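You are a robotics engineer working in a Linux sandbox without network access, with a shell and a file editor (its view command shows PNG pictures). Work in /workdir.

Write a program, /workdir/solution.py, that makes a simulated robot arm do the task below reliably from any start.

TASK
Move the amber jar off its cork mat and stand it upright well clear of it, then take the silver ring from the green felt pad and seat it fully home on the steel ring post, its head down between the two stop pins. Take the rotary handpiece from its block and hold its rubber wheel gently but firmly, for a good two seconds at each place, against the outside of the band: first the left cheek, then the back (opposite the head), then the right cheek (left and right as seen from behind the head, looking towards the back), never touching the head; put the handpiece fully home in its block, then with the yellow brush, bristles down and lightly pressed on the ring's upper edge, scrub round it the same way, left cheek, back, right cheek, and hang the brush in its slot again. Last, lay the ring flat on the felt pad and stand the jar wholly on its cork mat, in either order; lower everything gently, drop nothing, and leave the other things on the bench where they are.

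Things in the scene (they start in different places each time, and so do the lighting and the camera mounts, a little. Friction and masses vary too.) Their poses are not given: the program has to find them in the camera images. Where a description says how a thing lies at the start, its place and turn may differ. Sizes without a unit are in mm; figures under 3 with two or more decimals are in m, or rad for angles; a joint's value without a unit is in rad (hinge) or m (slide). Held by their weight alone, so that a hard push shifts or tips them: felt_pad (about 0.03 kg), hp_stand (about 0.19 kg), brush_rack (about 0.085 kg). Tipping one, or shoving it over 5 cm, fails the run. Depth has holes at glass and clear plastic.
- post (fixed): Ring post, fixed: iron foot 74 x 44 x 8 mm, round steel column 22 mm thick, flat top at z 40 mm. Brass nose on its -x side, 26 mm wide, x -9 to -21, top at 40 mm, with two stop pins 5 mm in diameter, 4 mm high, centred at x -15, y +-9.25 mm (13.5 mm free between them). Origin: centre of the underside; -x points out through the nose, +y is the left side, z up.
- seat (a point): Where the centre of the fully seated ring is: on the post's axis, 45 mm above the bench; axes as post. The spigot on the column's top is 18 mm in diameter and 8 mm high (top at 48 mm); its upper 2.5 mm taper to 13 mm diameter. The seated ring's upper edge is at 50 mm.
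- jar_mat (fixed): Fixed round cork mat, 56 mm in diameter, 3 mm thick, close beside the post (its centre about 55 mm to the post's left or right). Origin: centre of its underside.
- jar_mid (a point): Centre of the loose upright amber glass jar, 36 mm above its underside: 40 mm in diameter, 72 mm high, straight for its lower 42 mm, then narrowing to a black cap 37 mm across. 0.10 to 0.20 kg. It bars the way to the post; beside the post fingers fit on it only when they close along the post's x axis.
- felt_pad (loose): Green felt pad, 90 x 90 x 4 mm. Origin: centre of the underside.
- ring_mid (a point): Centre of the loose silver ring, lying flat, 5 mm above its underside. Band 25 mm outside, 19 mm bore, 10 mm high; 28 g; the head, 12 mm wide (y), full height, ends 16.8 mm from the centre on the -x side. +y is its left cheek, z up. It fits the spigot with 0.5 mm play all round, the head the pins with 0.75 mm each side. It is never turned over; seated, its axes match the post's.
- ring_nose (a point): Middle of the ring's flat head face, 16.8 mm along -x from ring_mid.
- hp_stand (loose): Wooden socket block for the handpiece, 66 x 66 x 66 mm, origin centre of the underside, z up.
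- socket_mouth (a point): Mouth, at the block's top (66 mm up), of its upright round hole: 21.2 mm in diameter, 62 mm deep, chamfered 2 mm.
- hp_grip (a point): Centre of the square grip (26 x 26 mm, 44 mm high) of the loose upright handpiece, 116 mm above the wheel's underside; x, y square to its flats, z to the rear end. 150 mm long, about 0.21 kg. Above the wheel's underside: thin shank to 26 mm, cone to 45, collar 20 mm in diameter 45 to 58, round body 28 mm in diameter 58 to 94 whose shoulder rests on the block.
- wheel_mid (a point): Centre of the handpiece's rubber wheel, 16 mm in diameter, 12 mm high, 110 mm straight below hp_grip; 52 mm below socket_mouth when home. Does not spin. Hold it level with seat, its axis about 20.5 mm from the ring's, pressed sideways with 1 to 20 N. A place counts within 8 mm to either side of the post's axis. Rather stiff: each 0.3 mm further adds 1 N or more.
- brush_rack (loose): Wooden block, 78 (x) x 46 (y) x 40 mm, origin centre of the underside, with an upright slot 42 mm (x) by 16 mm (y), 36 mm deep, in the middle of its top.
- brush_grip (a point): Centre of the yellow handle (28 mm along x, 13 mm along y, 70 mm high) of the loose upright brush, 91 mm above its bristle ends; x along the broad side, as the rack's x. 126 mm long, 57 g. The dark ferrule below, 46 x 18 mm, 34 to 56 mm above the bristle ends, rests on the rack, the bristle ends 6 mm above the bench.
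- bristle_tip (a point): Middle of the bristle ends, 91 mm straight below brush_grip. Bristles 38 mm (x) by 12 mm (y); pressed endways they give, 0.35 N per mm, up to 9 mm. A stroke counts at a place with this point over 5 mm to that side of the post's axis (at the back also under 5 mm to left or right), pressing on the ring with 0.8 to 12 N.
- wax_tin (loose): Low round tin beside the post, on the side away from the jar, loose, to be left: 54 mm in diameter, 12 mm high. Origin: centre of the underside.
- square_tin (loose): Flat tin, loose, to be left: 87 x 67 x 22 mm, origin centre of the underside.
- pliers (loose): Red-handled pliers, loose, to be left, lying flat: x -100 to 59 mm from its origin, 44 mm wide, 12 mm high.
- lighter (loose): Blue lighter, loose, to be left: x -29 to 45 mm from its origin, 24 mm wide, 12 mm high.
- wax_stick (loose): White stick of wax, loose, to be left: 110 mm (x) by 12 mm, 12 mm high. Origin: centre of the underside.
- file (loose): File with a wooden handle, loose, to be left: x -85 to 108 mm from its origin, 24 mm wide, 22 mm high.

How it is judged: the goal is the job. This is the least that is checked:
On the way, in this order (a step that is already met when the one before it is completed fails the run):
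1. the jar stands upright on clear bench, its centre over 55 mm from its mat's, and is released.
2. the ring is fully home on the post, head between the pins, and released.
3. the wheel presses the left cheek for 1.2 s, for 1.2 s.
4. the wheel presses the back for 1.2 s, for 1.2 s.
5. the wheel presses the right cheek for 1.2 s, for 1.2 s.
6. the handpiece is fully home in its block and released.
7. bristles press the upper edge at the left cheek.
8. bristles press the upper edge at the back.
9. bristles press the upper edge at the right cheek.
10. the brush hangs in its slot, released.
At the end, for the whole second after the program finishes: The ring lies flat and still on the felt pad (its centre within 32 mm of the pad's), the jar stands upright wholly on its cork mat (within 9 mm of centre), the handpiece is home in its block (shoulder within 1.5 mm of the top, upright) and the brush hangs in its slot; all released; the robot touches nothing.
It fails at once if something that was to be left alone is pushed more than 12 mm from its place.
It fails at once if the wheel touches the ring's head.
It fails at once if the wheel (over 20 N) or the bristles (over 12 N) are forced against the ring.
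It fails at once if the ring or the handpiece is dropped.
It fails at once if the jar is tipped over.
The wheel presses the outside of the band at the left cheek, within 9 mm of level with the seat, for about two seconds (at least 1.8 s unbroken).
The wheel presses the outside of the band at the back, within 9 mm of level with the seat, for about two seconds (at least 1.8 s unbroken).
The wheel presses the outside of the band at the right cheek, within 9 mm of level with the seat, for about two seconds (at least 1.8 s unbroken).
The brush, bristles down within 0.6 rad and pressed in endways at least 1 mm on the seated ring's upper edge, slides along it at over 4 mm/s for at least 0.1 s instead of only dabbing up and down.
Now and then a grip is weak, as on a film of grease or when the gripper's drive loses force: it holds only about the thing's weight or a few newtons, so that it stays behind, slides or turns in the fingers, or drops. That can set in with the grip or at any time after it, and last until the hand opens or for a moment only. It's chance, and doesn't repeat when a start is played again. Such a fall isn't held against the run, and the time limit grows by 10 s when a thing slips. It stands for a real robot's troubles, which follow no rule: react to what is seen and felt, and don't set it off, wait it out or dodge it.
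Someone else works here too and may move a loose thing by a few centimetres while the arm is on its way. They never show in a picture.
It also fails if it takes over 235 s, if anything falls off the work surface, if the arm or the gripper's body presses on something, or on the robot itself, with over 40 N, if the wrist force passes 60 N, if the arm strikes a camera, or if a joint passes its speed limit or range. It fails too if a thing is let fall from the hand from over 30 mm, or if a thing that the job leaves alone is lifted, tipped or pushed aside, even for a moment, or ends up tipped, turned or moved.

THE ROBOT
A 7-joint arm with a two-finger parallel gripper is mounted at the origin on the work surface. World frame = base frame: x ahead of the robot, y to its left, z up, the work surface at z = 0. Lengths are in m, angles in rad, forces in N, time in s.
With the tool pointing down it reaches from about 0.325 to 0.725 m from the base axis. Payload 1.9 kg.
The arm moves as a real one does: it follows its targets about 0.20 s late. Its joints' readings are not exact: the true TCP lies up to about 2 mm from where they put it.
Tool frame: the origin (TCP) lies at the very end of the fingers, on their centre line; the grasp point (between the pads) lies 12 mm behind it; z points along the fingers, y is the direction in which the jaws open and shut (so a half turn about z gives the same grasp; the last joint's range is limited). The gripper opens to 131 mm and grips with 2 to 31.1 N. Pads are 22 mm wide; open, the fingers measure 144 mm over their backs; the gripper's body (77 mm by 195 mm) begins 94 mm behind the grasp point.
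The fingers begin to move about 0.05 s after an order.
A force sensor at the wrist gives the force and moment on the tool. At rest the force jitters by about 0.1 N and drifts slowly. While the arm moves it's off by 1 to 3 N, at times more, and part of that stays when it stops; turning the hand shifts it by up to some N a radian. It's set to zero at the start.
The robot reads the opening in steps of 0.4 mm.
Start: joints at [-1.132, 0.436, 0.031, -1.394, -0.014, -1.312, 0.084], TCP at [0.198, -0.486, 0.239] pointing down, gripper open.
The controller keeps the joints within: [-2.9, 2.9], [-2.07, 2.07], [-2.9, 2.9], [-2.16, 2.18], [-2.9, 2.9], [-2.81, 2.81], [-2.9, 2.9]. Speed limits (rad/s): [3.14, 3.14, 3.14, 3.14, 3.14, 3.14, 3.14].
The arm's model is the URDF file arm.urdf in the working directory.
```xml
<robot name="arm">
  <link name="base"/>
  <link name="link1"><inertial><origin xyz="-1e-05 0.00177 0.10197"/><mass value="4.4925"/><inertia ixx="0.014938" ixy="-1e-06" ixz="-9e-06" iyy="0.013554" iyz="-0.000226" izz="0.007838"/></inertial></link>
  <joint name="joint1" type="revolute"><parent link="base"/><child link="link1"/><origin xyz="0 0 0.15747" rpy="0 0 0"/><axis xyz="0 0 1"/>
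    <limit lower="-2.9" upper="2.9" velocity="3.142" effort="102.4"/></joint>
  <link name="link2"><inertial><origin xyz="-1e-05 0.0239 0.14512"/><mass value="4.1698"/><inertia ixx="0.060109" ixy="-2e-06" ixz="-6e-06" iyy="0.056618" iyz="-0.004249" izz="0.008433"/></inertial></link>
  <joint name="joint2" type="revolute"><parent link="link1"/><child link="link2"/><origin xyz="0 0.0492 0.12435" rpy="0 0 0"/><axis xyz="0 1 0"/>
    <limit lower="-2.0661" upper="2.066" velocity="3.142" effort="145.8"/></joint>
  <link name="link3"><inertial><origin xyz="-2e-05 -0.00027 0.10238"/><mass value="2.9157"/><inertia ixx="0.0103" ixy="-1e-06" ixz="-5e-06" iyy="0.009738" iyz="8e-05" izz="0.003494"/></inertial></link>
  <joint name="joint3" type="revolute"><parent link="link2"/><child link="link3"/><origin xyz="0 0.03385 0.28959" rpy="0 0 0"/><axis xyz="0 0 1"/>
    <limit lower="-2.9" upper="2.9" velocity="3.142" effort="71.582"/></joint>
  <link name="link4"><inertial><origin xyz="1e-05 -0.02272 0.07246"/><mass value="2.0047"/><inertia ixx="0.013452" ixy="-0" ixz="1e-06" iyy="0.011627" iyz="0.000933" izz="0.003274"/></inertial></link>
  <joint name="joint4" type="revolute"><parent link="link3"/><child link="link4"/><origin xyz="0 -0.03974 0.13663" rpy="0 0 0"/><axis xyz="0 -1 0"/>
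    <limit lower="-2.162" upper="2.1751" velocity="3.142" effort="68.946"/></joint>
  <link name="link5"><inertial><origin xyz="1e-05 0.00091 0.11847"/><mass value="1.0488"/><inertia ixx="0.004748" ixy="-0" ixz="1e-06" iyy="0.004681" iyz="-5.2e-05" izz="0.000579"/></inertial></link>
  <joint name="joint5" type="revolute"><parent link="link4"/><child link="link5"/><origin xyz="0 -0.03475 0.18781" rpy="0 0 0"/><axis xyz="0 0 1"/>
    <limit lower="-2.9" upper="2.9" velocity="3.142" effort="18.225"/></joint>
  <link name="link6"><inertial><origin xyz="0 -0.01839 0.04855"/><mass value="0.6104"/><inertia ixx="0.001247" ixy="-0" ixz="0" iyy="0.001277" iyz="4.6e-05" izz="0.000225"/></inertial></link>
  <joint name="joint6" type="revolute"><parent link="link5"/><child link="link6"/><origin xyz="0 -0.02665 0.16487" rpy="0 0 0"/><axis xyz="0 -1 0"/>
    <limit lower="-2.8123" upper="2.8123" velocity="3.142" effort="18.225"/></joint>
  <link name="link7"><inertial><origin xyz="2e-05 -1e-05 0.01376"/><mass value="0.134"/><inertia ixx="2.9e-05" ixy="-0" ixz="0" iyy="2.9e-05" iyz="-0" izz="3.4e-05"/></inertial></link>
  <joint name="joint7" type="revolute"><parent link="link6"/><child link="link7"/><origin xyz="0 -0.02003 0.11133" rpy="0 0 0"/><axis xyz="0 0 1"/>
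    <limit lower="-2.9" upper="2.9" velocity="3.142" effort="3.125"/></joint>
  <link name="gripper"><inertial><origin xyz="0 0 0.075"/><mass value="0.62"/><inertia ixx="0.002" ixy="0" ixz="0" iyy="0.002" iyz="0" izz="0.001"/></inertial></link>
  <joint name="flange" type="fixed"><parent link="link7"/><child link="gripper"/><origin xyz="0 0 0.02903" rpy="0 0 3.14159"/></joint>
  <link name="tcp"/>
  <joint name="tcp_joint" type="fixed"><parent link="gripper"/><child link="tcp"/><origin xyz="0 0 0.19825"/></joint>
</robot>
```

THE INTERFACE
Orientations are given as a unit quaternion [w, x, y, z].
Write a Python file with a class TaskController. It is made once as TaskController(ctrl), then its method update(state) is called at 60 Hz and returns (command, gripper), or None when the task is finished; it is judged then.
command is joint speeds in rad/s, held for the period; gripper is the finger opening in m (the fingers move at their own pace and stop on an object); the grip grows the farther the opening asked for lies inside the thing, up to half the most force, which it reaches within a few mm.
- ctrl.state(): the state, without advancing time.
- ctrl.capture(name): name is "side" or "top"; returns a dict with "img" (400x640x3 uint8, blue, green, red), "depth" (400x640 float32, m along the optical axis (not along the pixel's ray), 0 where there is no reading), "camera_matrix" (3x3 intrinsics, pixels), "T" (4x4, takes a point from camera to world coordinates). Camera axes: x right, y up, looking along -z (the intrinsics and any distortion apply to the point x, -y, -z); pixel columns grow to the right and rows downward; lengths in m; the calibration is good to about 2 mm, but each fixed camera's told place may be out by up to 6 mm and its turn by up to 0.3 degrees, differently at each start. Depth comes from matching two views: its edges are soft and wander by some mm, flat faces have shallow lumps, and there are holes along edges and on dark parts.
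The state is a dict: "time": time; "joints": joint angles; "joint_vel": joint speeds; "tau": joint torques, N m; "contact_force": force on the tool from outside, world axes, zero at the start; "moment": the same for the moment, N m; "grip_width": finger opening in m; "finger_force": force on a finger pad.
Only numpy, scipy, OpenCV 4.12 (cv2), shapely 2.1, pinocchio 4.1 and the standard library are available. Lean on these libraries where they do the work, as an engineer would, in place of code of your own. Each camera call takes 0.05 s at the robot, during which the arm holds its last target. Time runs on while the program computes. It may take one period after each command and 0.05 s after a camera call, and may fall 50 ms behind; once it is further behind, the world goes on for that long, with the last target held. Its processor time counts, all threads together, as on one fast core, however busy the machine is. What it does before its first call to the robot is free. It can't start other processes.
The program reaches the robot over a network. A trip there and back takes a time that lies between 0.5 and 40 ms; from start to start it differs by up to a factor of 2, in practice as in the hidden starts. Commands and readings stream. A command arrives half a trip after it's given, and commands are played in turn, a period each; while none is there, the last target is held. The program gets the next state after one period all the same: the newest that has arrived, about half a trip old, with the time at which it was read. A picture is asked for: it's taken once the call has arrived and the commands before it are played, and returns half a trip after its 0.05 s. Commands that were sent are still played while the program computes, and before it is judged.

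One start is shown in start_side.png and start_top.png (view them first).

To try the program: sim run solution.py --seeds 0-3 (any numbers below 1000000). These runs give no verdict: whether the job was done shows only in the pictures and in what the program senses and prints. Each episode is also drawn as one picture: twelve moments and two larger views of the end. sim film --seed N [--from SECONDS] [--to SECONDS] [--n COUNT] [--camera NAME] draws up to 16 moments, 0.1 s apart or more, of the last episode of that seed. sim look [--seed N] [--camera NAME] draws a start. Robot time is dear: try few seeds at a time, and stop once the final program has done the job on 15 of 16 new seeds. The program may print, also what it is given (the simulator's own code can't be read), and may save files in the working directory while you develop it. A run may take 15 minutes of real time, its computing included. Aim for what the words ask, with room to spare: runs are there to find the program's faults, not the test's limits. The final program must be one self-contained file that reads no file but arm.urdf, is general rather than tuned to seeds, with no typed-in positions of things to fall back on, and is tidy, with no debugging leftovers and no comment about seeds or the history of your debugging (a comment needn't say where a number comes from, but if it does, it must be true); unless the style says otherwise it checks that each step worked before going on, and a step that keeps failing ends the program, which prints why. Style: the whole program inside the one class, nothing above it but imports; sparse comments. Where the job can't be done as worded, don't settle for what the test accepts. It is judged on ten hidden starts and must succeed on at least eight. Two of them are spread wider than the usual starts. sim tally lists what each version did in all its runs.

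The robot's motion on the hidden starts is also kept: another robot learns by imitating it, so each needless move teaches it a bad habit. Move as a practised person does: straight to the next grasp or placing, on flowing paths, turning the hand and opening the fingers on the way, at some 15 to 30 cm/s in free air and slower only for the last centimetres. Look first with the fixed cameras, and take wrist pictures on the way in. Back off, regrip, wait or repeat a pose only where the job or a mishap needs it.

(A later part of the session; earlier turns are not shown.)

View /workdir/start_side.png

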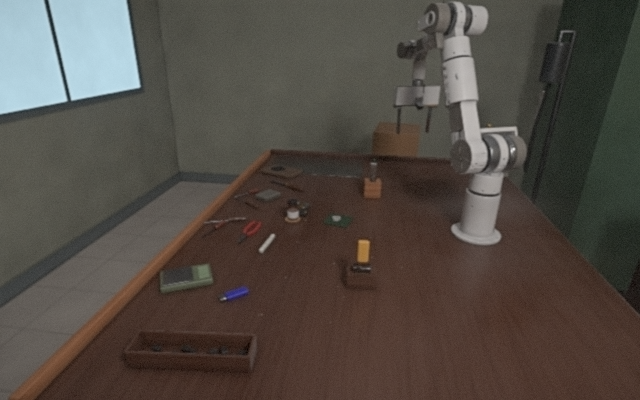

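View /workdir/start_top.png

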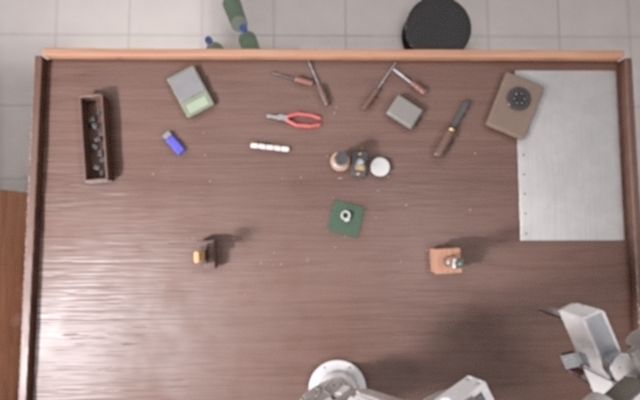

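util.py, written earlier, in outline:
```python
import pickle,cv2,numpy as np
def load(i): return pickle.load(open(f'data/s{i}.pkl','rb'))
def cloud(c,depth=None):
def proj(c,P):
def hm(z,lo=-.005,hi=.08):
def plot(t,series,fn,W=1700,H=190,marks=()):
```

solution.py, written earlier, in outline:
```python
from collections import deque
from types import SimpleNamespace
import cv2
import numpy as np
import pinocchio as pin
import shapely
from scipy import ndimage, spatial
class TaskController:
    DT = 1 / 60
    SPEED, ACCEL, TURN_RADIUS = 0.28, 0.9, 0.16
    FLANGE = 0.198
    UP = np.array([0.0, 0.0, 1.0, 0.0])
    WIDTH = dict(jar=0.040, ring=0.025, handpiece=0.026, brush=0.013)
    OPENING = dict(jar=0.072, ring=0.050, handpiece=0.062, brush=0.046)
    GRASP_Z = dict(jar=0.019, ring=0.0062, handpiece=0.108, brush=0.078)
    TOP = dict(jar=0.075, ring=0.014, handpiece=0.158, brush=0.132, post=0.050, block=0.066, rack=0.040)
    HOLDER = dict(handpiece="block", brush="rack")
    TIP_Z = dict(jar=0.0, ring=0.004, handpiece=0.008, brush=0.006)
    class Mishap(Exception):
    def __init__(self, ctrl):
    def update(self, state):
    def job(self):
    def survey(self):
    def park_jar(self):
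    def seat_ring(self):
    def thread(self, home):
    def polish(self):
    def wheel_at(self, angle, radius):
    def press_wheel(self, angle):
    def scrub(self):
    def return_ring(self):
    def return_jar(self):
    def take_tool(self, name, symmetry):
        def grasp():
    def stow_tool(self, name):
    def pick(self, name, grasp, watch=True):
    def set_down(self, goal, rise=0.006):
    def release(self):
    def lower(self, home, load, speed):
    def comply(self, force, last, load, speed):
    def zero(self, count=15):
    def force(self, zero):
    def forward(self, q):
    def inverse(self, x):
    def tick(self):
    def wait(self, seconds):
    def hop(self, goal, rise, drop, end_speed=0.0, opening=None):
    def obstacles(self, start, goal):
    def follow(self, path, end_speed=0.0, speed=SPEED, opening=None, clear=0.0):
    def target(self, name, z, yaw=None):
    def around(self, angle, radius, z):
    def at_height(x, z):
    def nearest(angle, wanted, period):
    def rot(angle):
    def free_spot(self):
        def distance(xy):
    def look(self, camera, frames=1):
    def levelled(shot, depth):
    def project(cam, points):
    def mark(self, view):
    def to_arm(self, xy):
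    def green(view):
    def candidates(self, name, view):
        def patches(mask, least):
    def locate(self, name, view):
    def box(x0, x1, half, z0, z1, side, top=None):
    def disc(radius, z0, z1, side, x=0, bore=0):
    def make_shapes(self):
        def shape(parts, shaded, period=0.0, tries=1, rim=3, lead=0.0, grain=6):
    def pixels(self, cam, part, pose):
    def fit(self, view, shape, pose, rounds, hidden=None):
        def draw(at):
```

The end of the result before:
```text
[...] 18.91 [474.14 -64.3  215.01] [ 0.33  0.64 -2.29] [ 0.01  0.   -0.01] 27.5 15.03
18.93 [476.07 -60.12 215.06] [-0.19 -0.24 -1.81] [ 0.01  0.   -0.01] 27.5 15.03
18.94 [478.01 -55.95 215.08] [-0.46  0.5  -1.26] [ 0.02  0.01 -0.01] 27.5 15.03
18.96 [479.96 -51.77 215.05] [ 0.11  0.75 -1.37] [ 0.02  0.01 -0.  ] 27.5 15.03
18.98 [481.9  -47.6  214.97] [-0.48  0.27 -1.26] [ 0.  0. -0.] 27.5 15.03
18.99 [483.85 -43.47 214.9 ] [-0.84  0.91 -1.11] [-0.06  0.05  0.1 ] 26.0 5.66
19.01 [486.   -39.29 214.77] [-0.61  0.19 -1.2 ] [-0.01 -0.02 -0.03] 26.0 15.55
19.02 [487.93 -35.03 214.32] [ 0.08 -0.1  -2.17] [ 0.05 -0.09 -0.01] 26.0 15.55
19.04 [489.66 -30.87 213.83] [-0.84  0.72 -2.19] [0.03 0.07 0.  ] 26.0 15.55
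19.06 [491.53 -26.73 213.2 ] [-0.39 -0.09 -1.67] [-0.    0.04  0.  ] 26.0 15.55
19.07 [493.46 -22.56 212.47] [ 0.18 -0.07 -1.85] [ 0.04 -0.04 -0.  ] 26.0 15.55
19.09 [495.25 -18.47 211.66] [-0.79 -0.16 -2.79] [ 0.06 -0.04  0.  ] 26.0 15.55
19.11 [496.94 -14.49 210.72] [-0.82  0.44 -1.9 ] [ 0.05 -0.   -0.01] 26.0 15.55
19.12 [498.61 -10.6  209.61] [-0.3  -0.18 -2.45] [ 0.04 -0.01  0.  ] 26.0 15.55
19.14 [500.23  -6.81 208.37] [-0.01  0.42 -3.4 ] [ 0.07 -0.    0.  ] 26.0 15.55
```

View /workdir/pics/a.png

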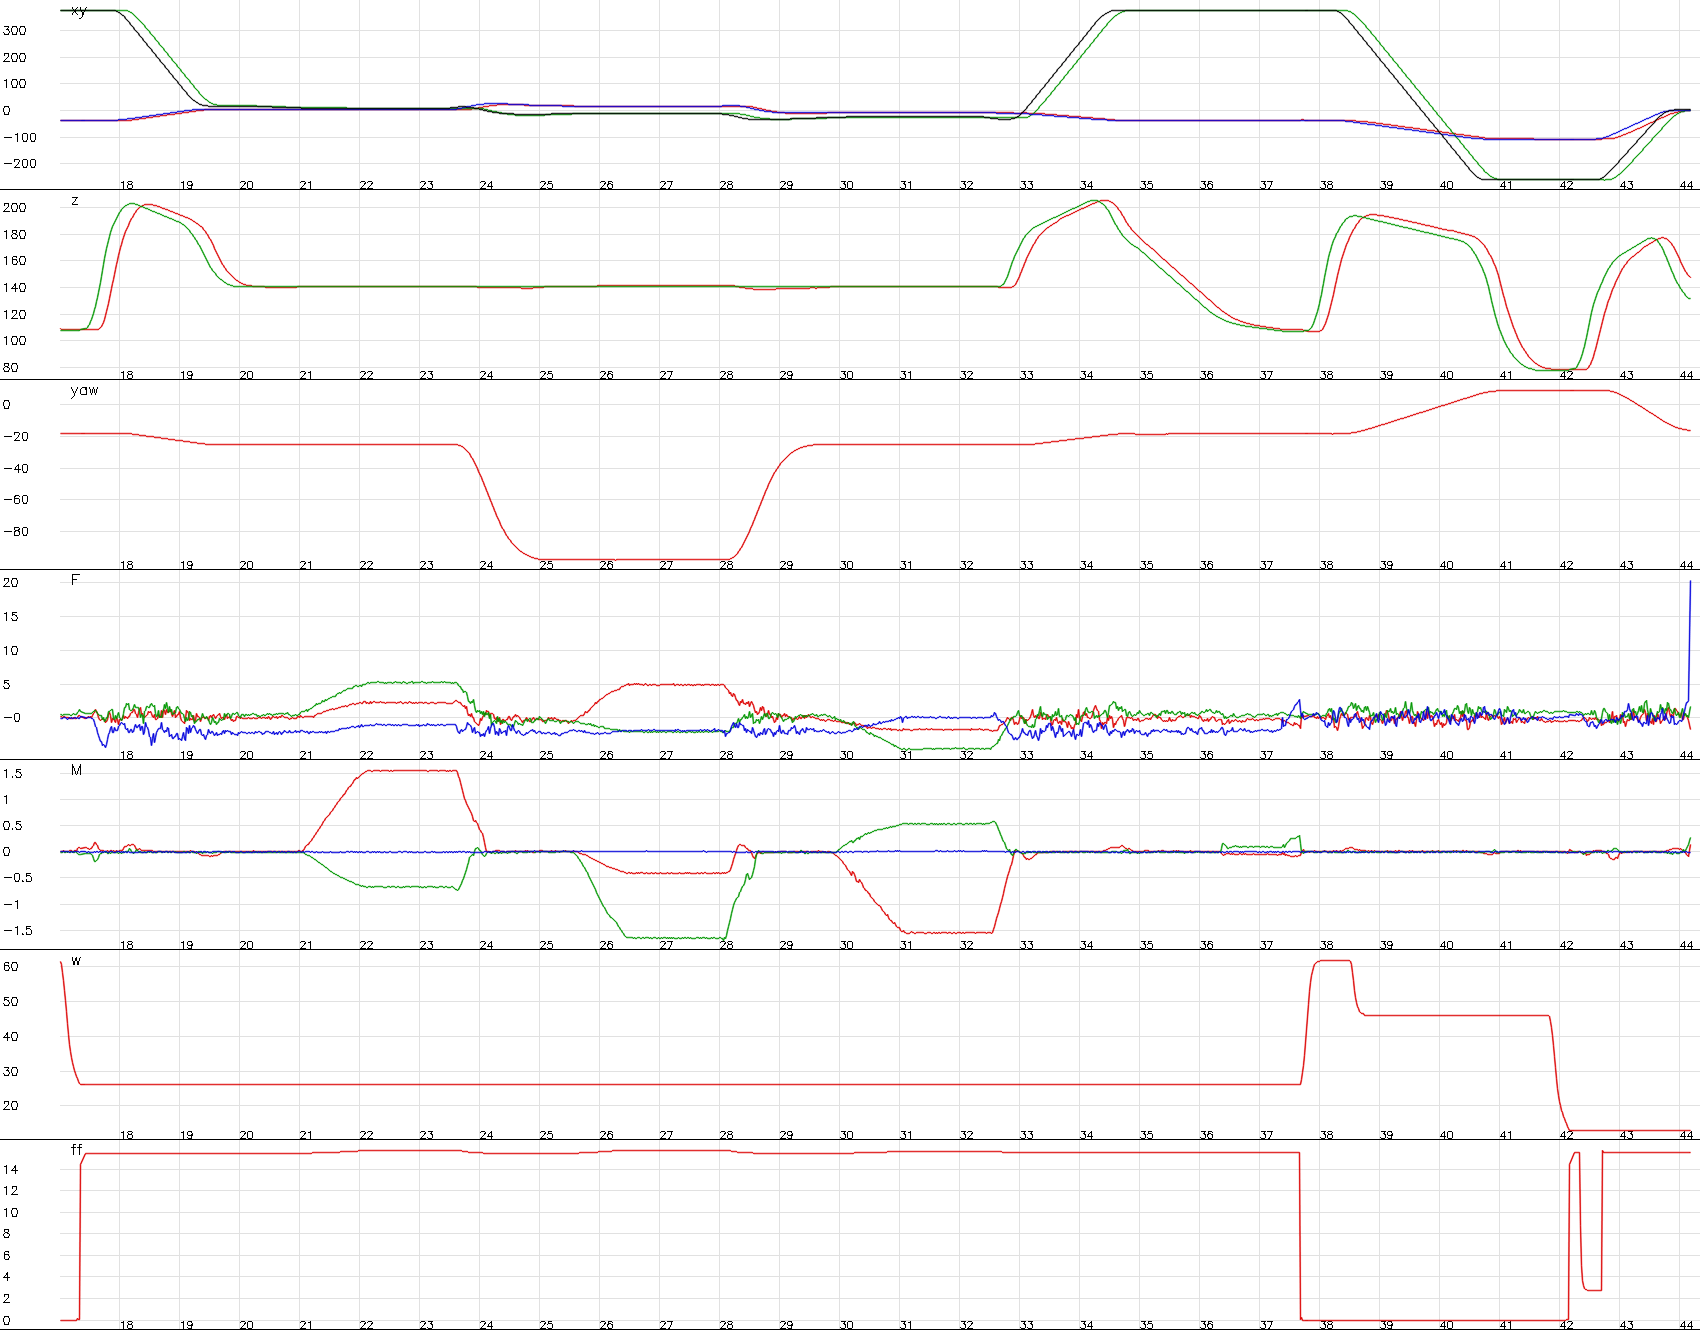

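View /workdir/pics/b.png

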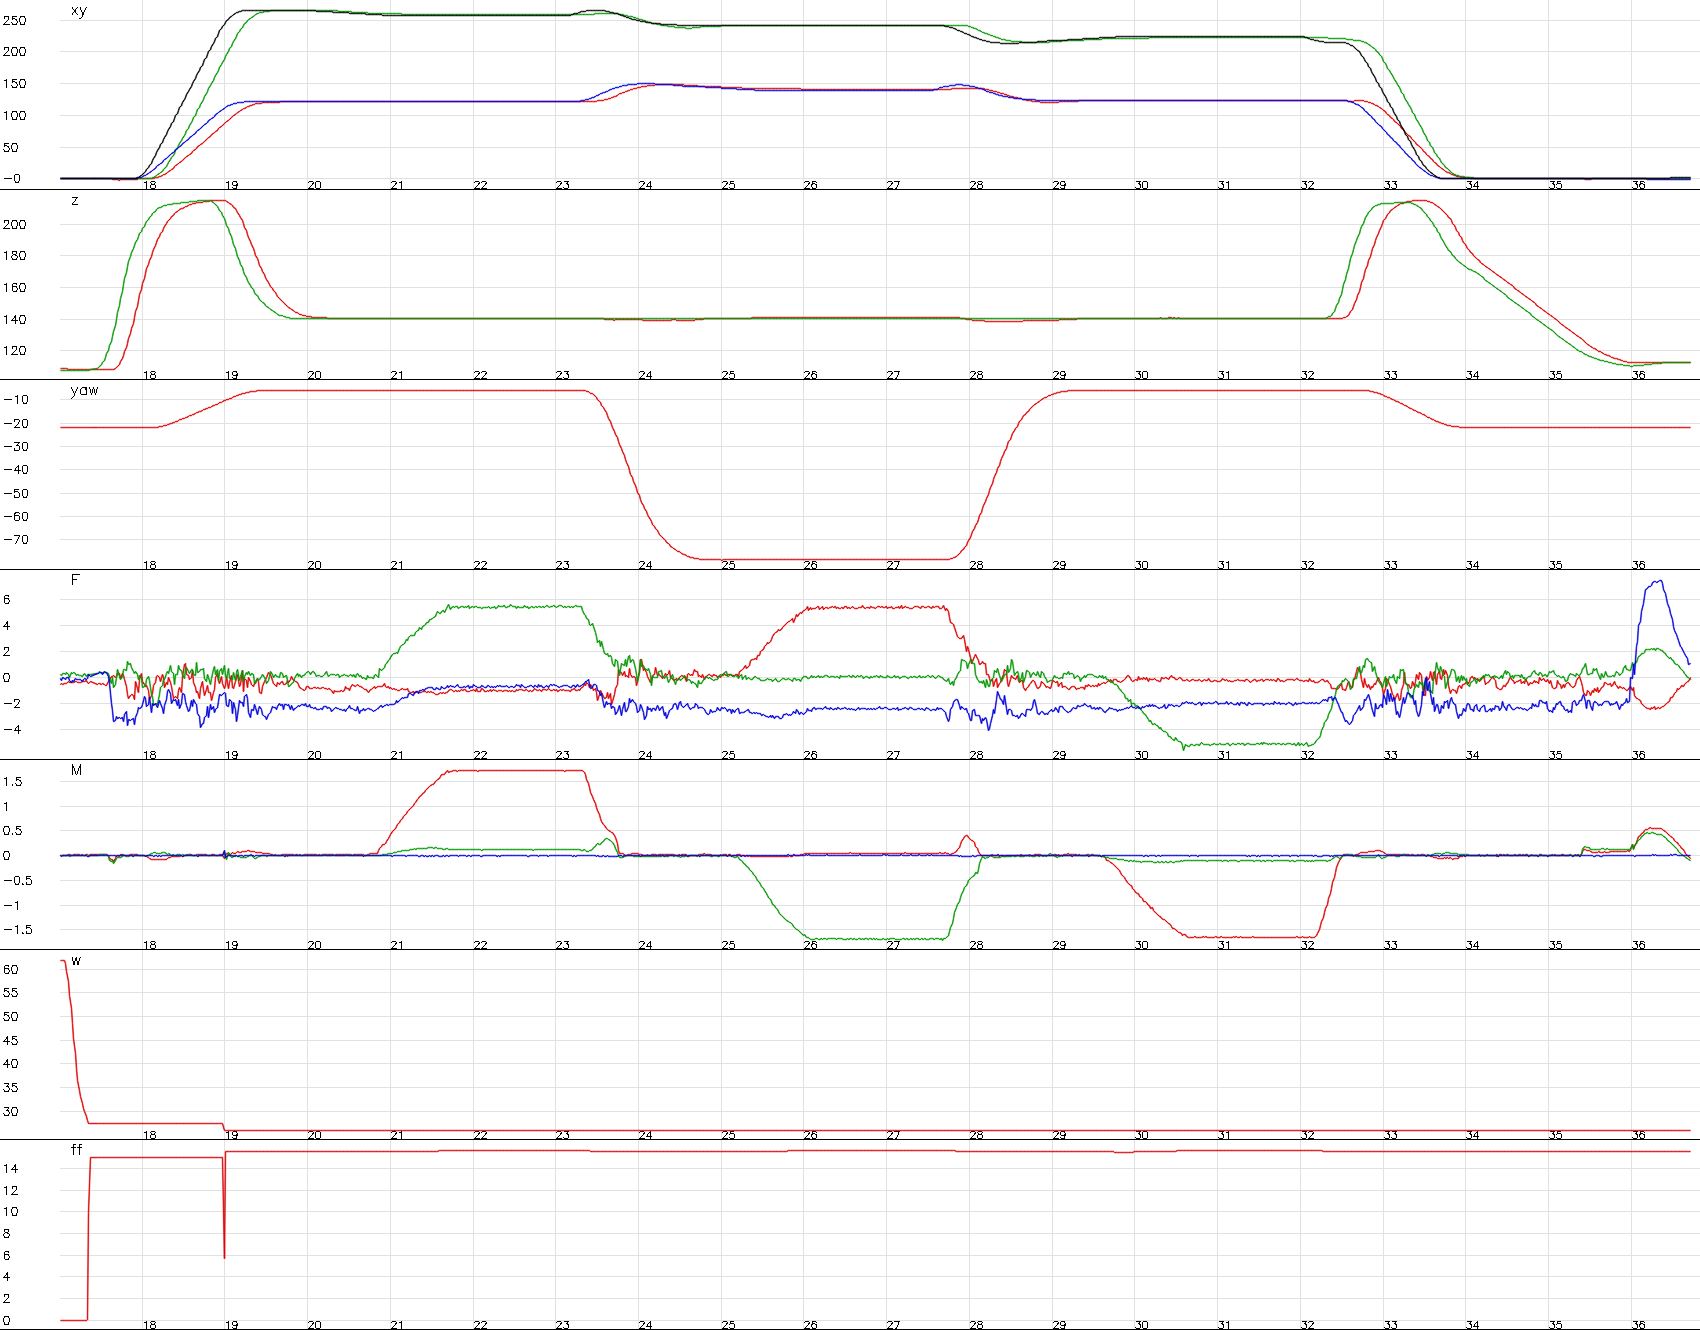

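```bash
cd /workdir; cat > touch.py <<'E'
import pickle,numpy as np,sys
np.set_printoptions(precision=3,suppress=True,linewidth=220)
for s in sys.argv[1:]:
    R=pickle.load(open(f'data/r{s}.pkl','rb')); L=R['log']; print('seed',s,[e[1][5:-6] for e in R['ev'] if 'mark' in e[1]])
    for i in range(30,len(L)-1):
        if L[i]['finger_force']>.02 and all(l['finger_force']<=.02 for l in L[i-15:i]):
            j=i
            while j<len(L)-1 and L[j]['finger_force']<2.5: j+=1
            M=np.mean([l['moment'] for l in L[i:max(j,i+1)]],0)-np.mean([l['moment'] for l in L[i-8:i]],0); a=L[i]['here'][3]
            F=np.array([-M[1],M[0]])/.19
            print('  ',L[i]['where'][:22].ljust(22),'first %.1f end %.1f n=%d Fleft %.2f Mz %.3f'%(L[i]['grip_width']*1e3,L[min(j+6,len(L)-1)]['grip_width']*1e3,j-i,F@[-np.sin(a),np.cos(a)],M[2]),(L[i]['here'][:2]*1e3).round(1))
E
python3 touch.py 0 1 2 3; cat > v11.py <<'E'
from util import *; from solution import TaskController as TC
class C:
    def capture(s,n): return s.shot
out=[]
for s in (0,2,3):
    R=pickle.load(open(f'data/r{s}.pkl','rb')); c=C(); T=TC(c); row=[]
    for k,(n,st,shot) in enumerate(R['pics']):
        c.shot=shot; v=T.look(n)
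        if k==0: print('dz',v.cam.eye-shot['T'][:3,3])
        if st['finger_force']>5 and len(row)<4:
            M=T.forward(st['joints']); X,Y=np.meshgrid(np.linspace(.06,-.06,241),np.linspace(-.11,.11,441),indexing='ij')
            px=T.project(v.cam,np.dstack([X,Y,X*0-.198])@M.rotation.T+M.translation).astype(np.float32)
            a=cv2.remap(shot['img'],px,None,cv2.INTER_CUBIC); a[::40,::4]=0; a[::4,20::40]=0; row.append(a)
            Q=(v.points-M.translation)@M.rotation; k=(abs(Q[...,0])<.01)&(abs(abs(Q[...,1])-.07)<.012)&(abs(Q[...,2]+.19)<.02); print(k.sum(),np.median(Q[k][:,2]))
    out.append(np.hstack(row))
cv2.imwrite('pics/a.png',np.vstack(out))
E
python3 v11.py
```

View /workdir/pics/a.png

```text
seed 0 ['1 [ 202.2 -481.5   -4.5   -2.9]', '2 [567.4   5.4  -4.    0.6]', '3 [493.4 -86.1  -2.2  -1.2]', '4 [468.6 364.3  -5.7   1.5]']
   park_jar/pick          first 42.6 end 39.4 n=5 Fleft 0.44 Mz -0.000 [563.3   6. ]
   seat_ring/pick         first 25.0 end 23.6 n=2 Fleft -0.08 Mz -0.003 [491.3 -87.4]
   polish/take_tool/pick  first 28.2 end 26.0 n=4 Fleft 0.52 Mz 0.001 [463.  365.6]
seed 1 ['1 [ 196.7 -478.9    1.    -5.4]', '2 [615.5 -40.4   1.3  -4.5]', '3 [426.7 -98.7   3.2  -4.4]']
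   park_jar/pick          first 46.8 end 39.4 n=10 Fleft 0.42 Mz 0.002 [616.9 -44.9]
   seat_ring/pick         first 26.0 end 23.6 n=4 Fleft -0.11 Mz -0.002 [ 429.9 -103.2]
   polish/take_tool/pick  first 30.3 end 29.6 n=1 Fleft -0.19 Mz -0.001 [ 533.8 -258.6]
seed 2 ['1 [ 201.6 -482.1   -4.    -2.2]', '2 [595.3 -75.2  -0.9  -0. ]', '3 [506.2  -8.   -1.2  -1.1]', '4 [584.1 362.6  -2.5   2.8]', '5 [ 512.8 -268.4   -2.1   -3.9]']
   park_jar/pick          first 45.8 end 39.4 n=8 Fleft 0.40 Mz -0.001 [594.5 -75.2]
   seat_ring/pick         first 24.6 end 23.6 n=1 Fleft -0.13 Mz -0.004 [505.   -9.2]
   polish/take_tool/pick  first 27.8 end 26.0 n=3 Fleft 0.35 Mz -0.002 [581.6 365.4]
   scrub/take_tool/pick   first 14.8 end 13.0 n=3 Fleft -0.12 Mz 0.005 [ 510.8 -272.4]
seed 3 ['1 [ 1.992e+02 -4.846e+02 -1.600e+00  3.000e-01]', '2 [ 5.265e+02 -4.800e+01 -9.000e-01 -3.000e-01]', '3 [ 4.29e+02  1.05e+02 -4.00e-01 -5.00e-01]', '4 [ 398.3 -230.9   -0.9   -0.8]']
   park_jar/pick          first 43.6 end 39.4 n=6 Fleft 0.63 Mz 0.000 [525.8 -48.4]
   seat_ring/pick         first 24.3 end 23.6 n=1 Fleft -0.09 Mz -0.002 [428.7 104.5]
   polish/take_tool/pick  first 28.2 end 27.5 n=1 Fleft 0.06 Mz -0.009 [ 397.5 -231.7]
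dz [ 1.09245790e-08  1.49065321e-09 -2.95243265e-03]
44 -0.19683374305151727
83 -0.1978281574778175
103 -0.19667369810974722
dz [ 4.21739843e-09 -3.56558268e-09 -3.58311207e-03]
22 -0.19966262629508202
78 -0.19916410185501832
97 -0.19828428353551428
88 -0.1974263463334423
dz [ 9.95384908e-09 -1.61785408e-09 -9.92507907e-04]
97 -0.19814353969353077
81 -0.19790191497109091
43 -0.19914095267391202
Traceback (most recent call last):
  File "/workdir/v11.py", line 16, in <module>
    cv2.imwrite('pics/a.png',np.vstack(out))
                             ~~~~~~~~~^^^^^
ValueError: all the input array dimensions except for the concatenation axis must match exactly, but along dimension 1, the array at index 0 has size 1323 and the array at index 1 has size 1764
```

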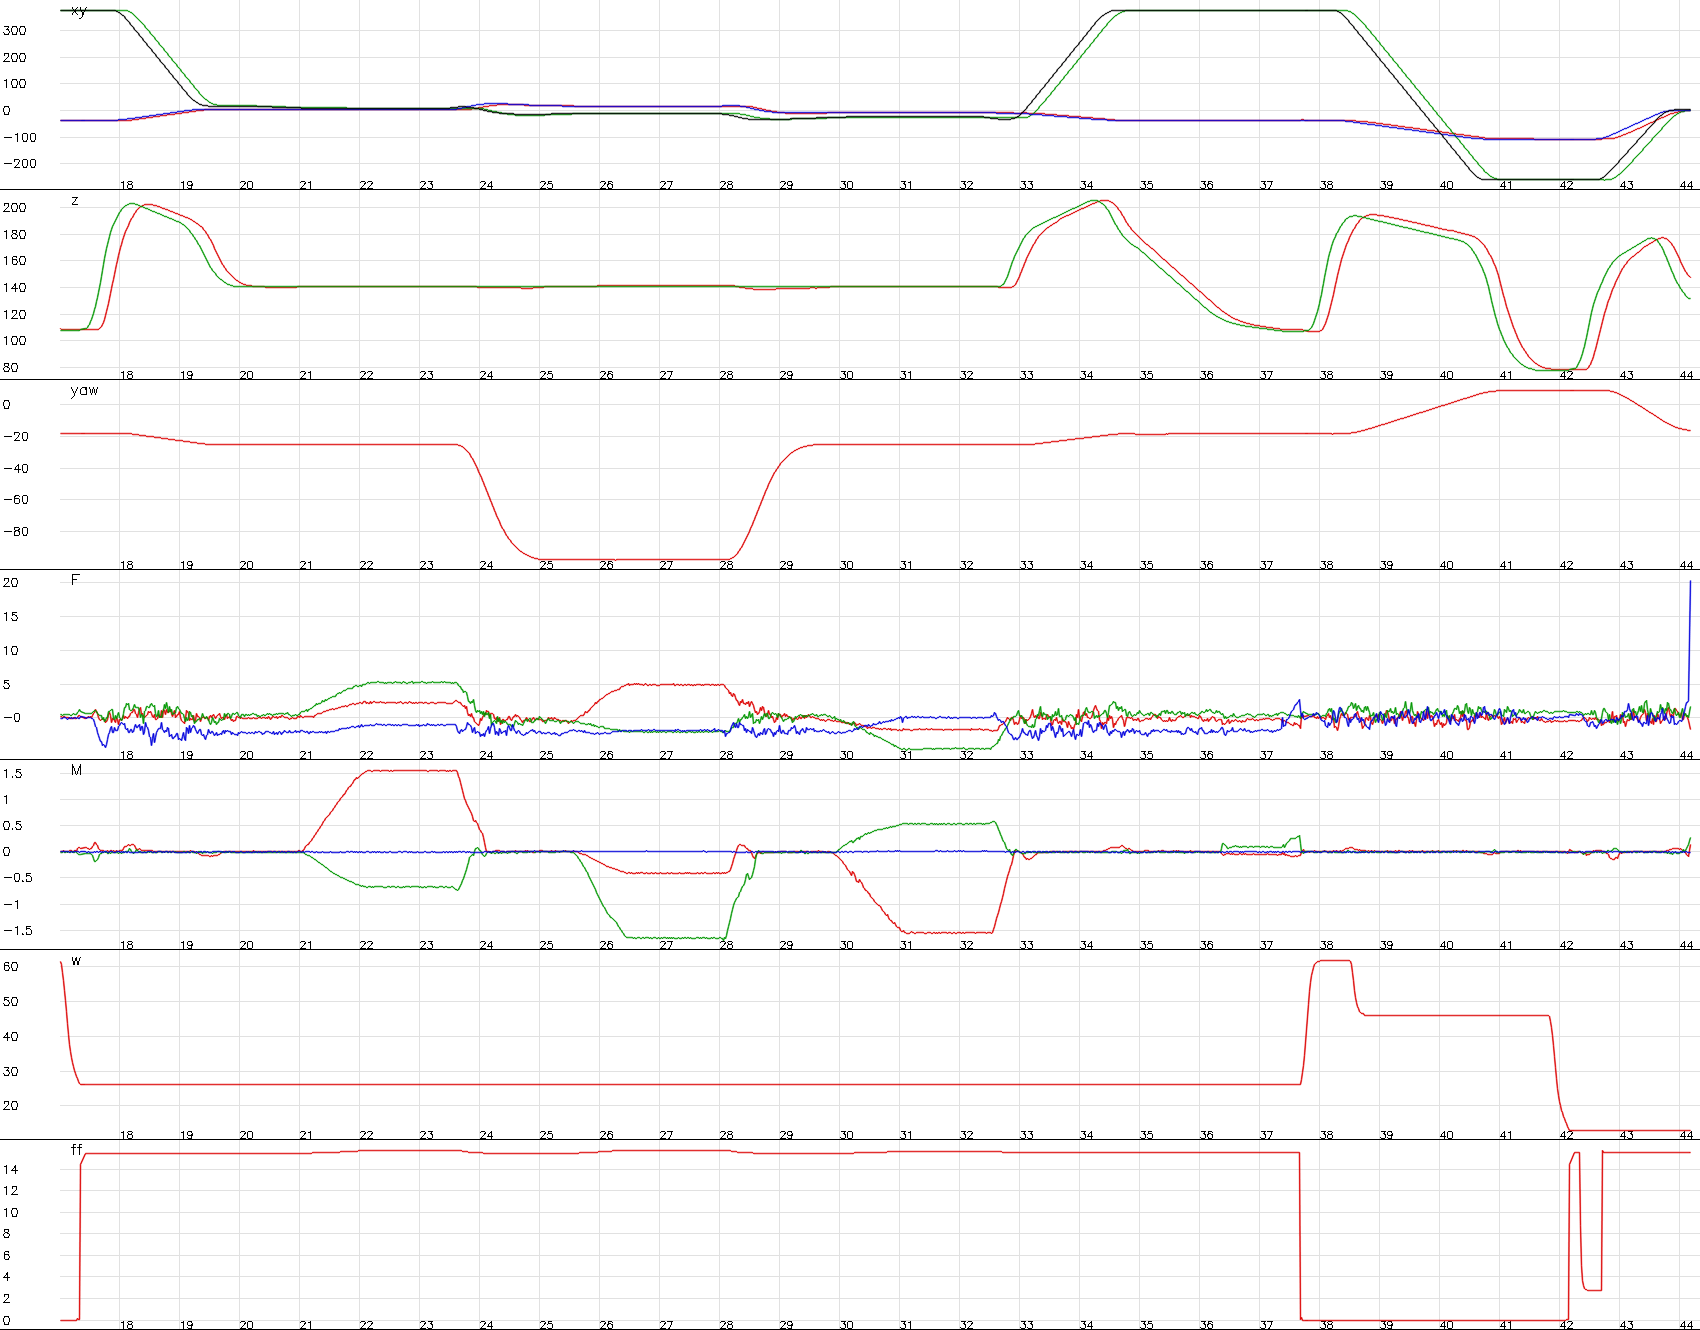

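```bash
cd /workdir; cat > v12.py <<'E'
import os; os.environ['OPENBLAS_NUM_THREADS']='1'
from util import *; from solution import TaskController as TC
from types import SimpleNamespace as NS
np.set_printoptions(precision=0,suppress=True,linewidth=220)
class C:
    def __init__(s,D): s.D=D; s.i=0
    def capture(s,n): s.i+=1; return s.D[n][s.i%6]
out=[]
for s in range(16):
    T=TC(C(load(s))); v=T.look('top',3); T.locate('handpiece',v); p=T.poses['handpiece']; box,disc=T.box,T.disc; r=[]
    for parts,shd,rim in (([disc(14,66,102,1),box(-13,13,13,102,146,2,3),disc(11,146,156,4),disc(5,156,158,5)],[],2),([disc(14,66,102,1),box(-12.5,12.5,12.5,102,146,2,3),disc(12,146,154,4),disc(5,156,158,5)],[2,3],2)):
        sh=NS(parts=parts,shaded=shd,rim=rim,grain=4,turns=True)
        r.append(np.array([(T.fit(v,sh,p+[0,0,d],10)[0][2]-p[2])*57.3 for d in (-.3,0,.3)]))
    print(s,*r)
    a=np.linspace(.03,-.03,201); X,Y=np.meshgrid(a,a,indexing='ij'); xy=np.dstack([X,Y])@T.rot(p[2]).T+p[:2]
    out.append(cv2.remap(v.image,T.project(v.cam,np.dstack([xy,X*0+.146])).astype(np.float32),None,cv2.INTER_CUBIC).clip(0,255).astype(np.uint8))
cv2.imwrite('pics/a.png',np.vstack([np.hstack(out[:8]),np.hstack(out[8:])]))
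E
python3 v12.py
```

View /workdir/pics/a.png

```text
0 [-5. -4. -5.] [-1. -1. -2.]
1 [-53. -39.  52.] [-24.  25.  -2.]
2 [-2.  0.  1.] [0. 1. 2.]
3 [-19. -24.  -3.] [-16. -16.  34.]
4 [-5. -9. -7.] [-4. -5. -3.]
5 [7. 7. 6.] [ 8. 10. 11.]
6 [-20.  24.  40.] [-6. 14. 13.]
7 [-2. -3. -2.] [0. 5. 6.]
8 [-10.  -9.  -6.] [-18.   1.  18.]
9 [-17. -20.  -7.] [-13. -17.  -6.]
10 [3. 1. 1.] [-16.  -8.   7.]
11 [-2. -2. -4.] [ 3.  5. 17.]
12 [-25. -25.  37.] [-16. -13. -16.]
13 [-47.  32.  38.] [ 4. 11. 12.]
14 [-27.   5.   3.] [-28.   8.   7.]
15 [-8. -6. -5.] [-10.  -4.  -4.]
```

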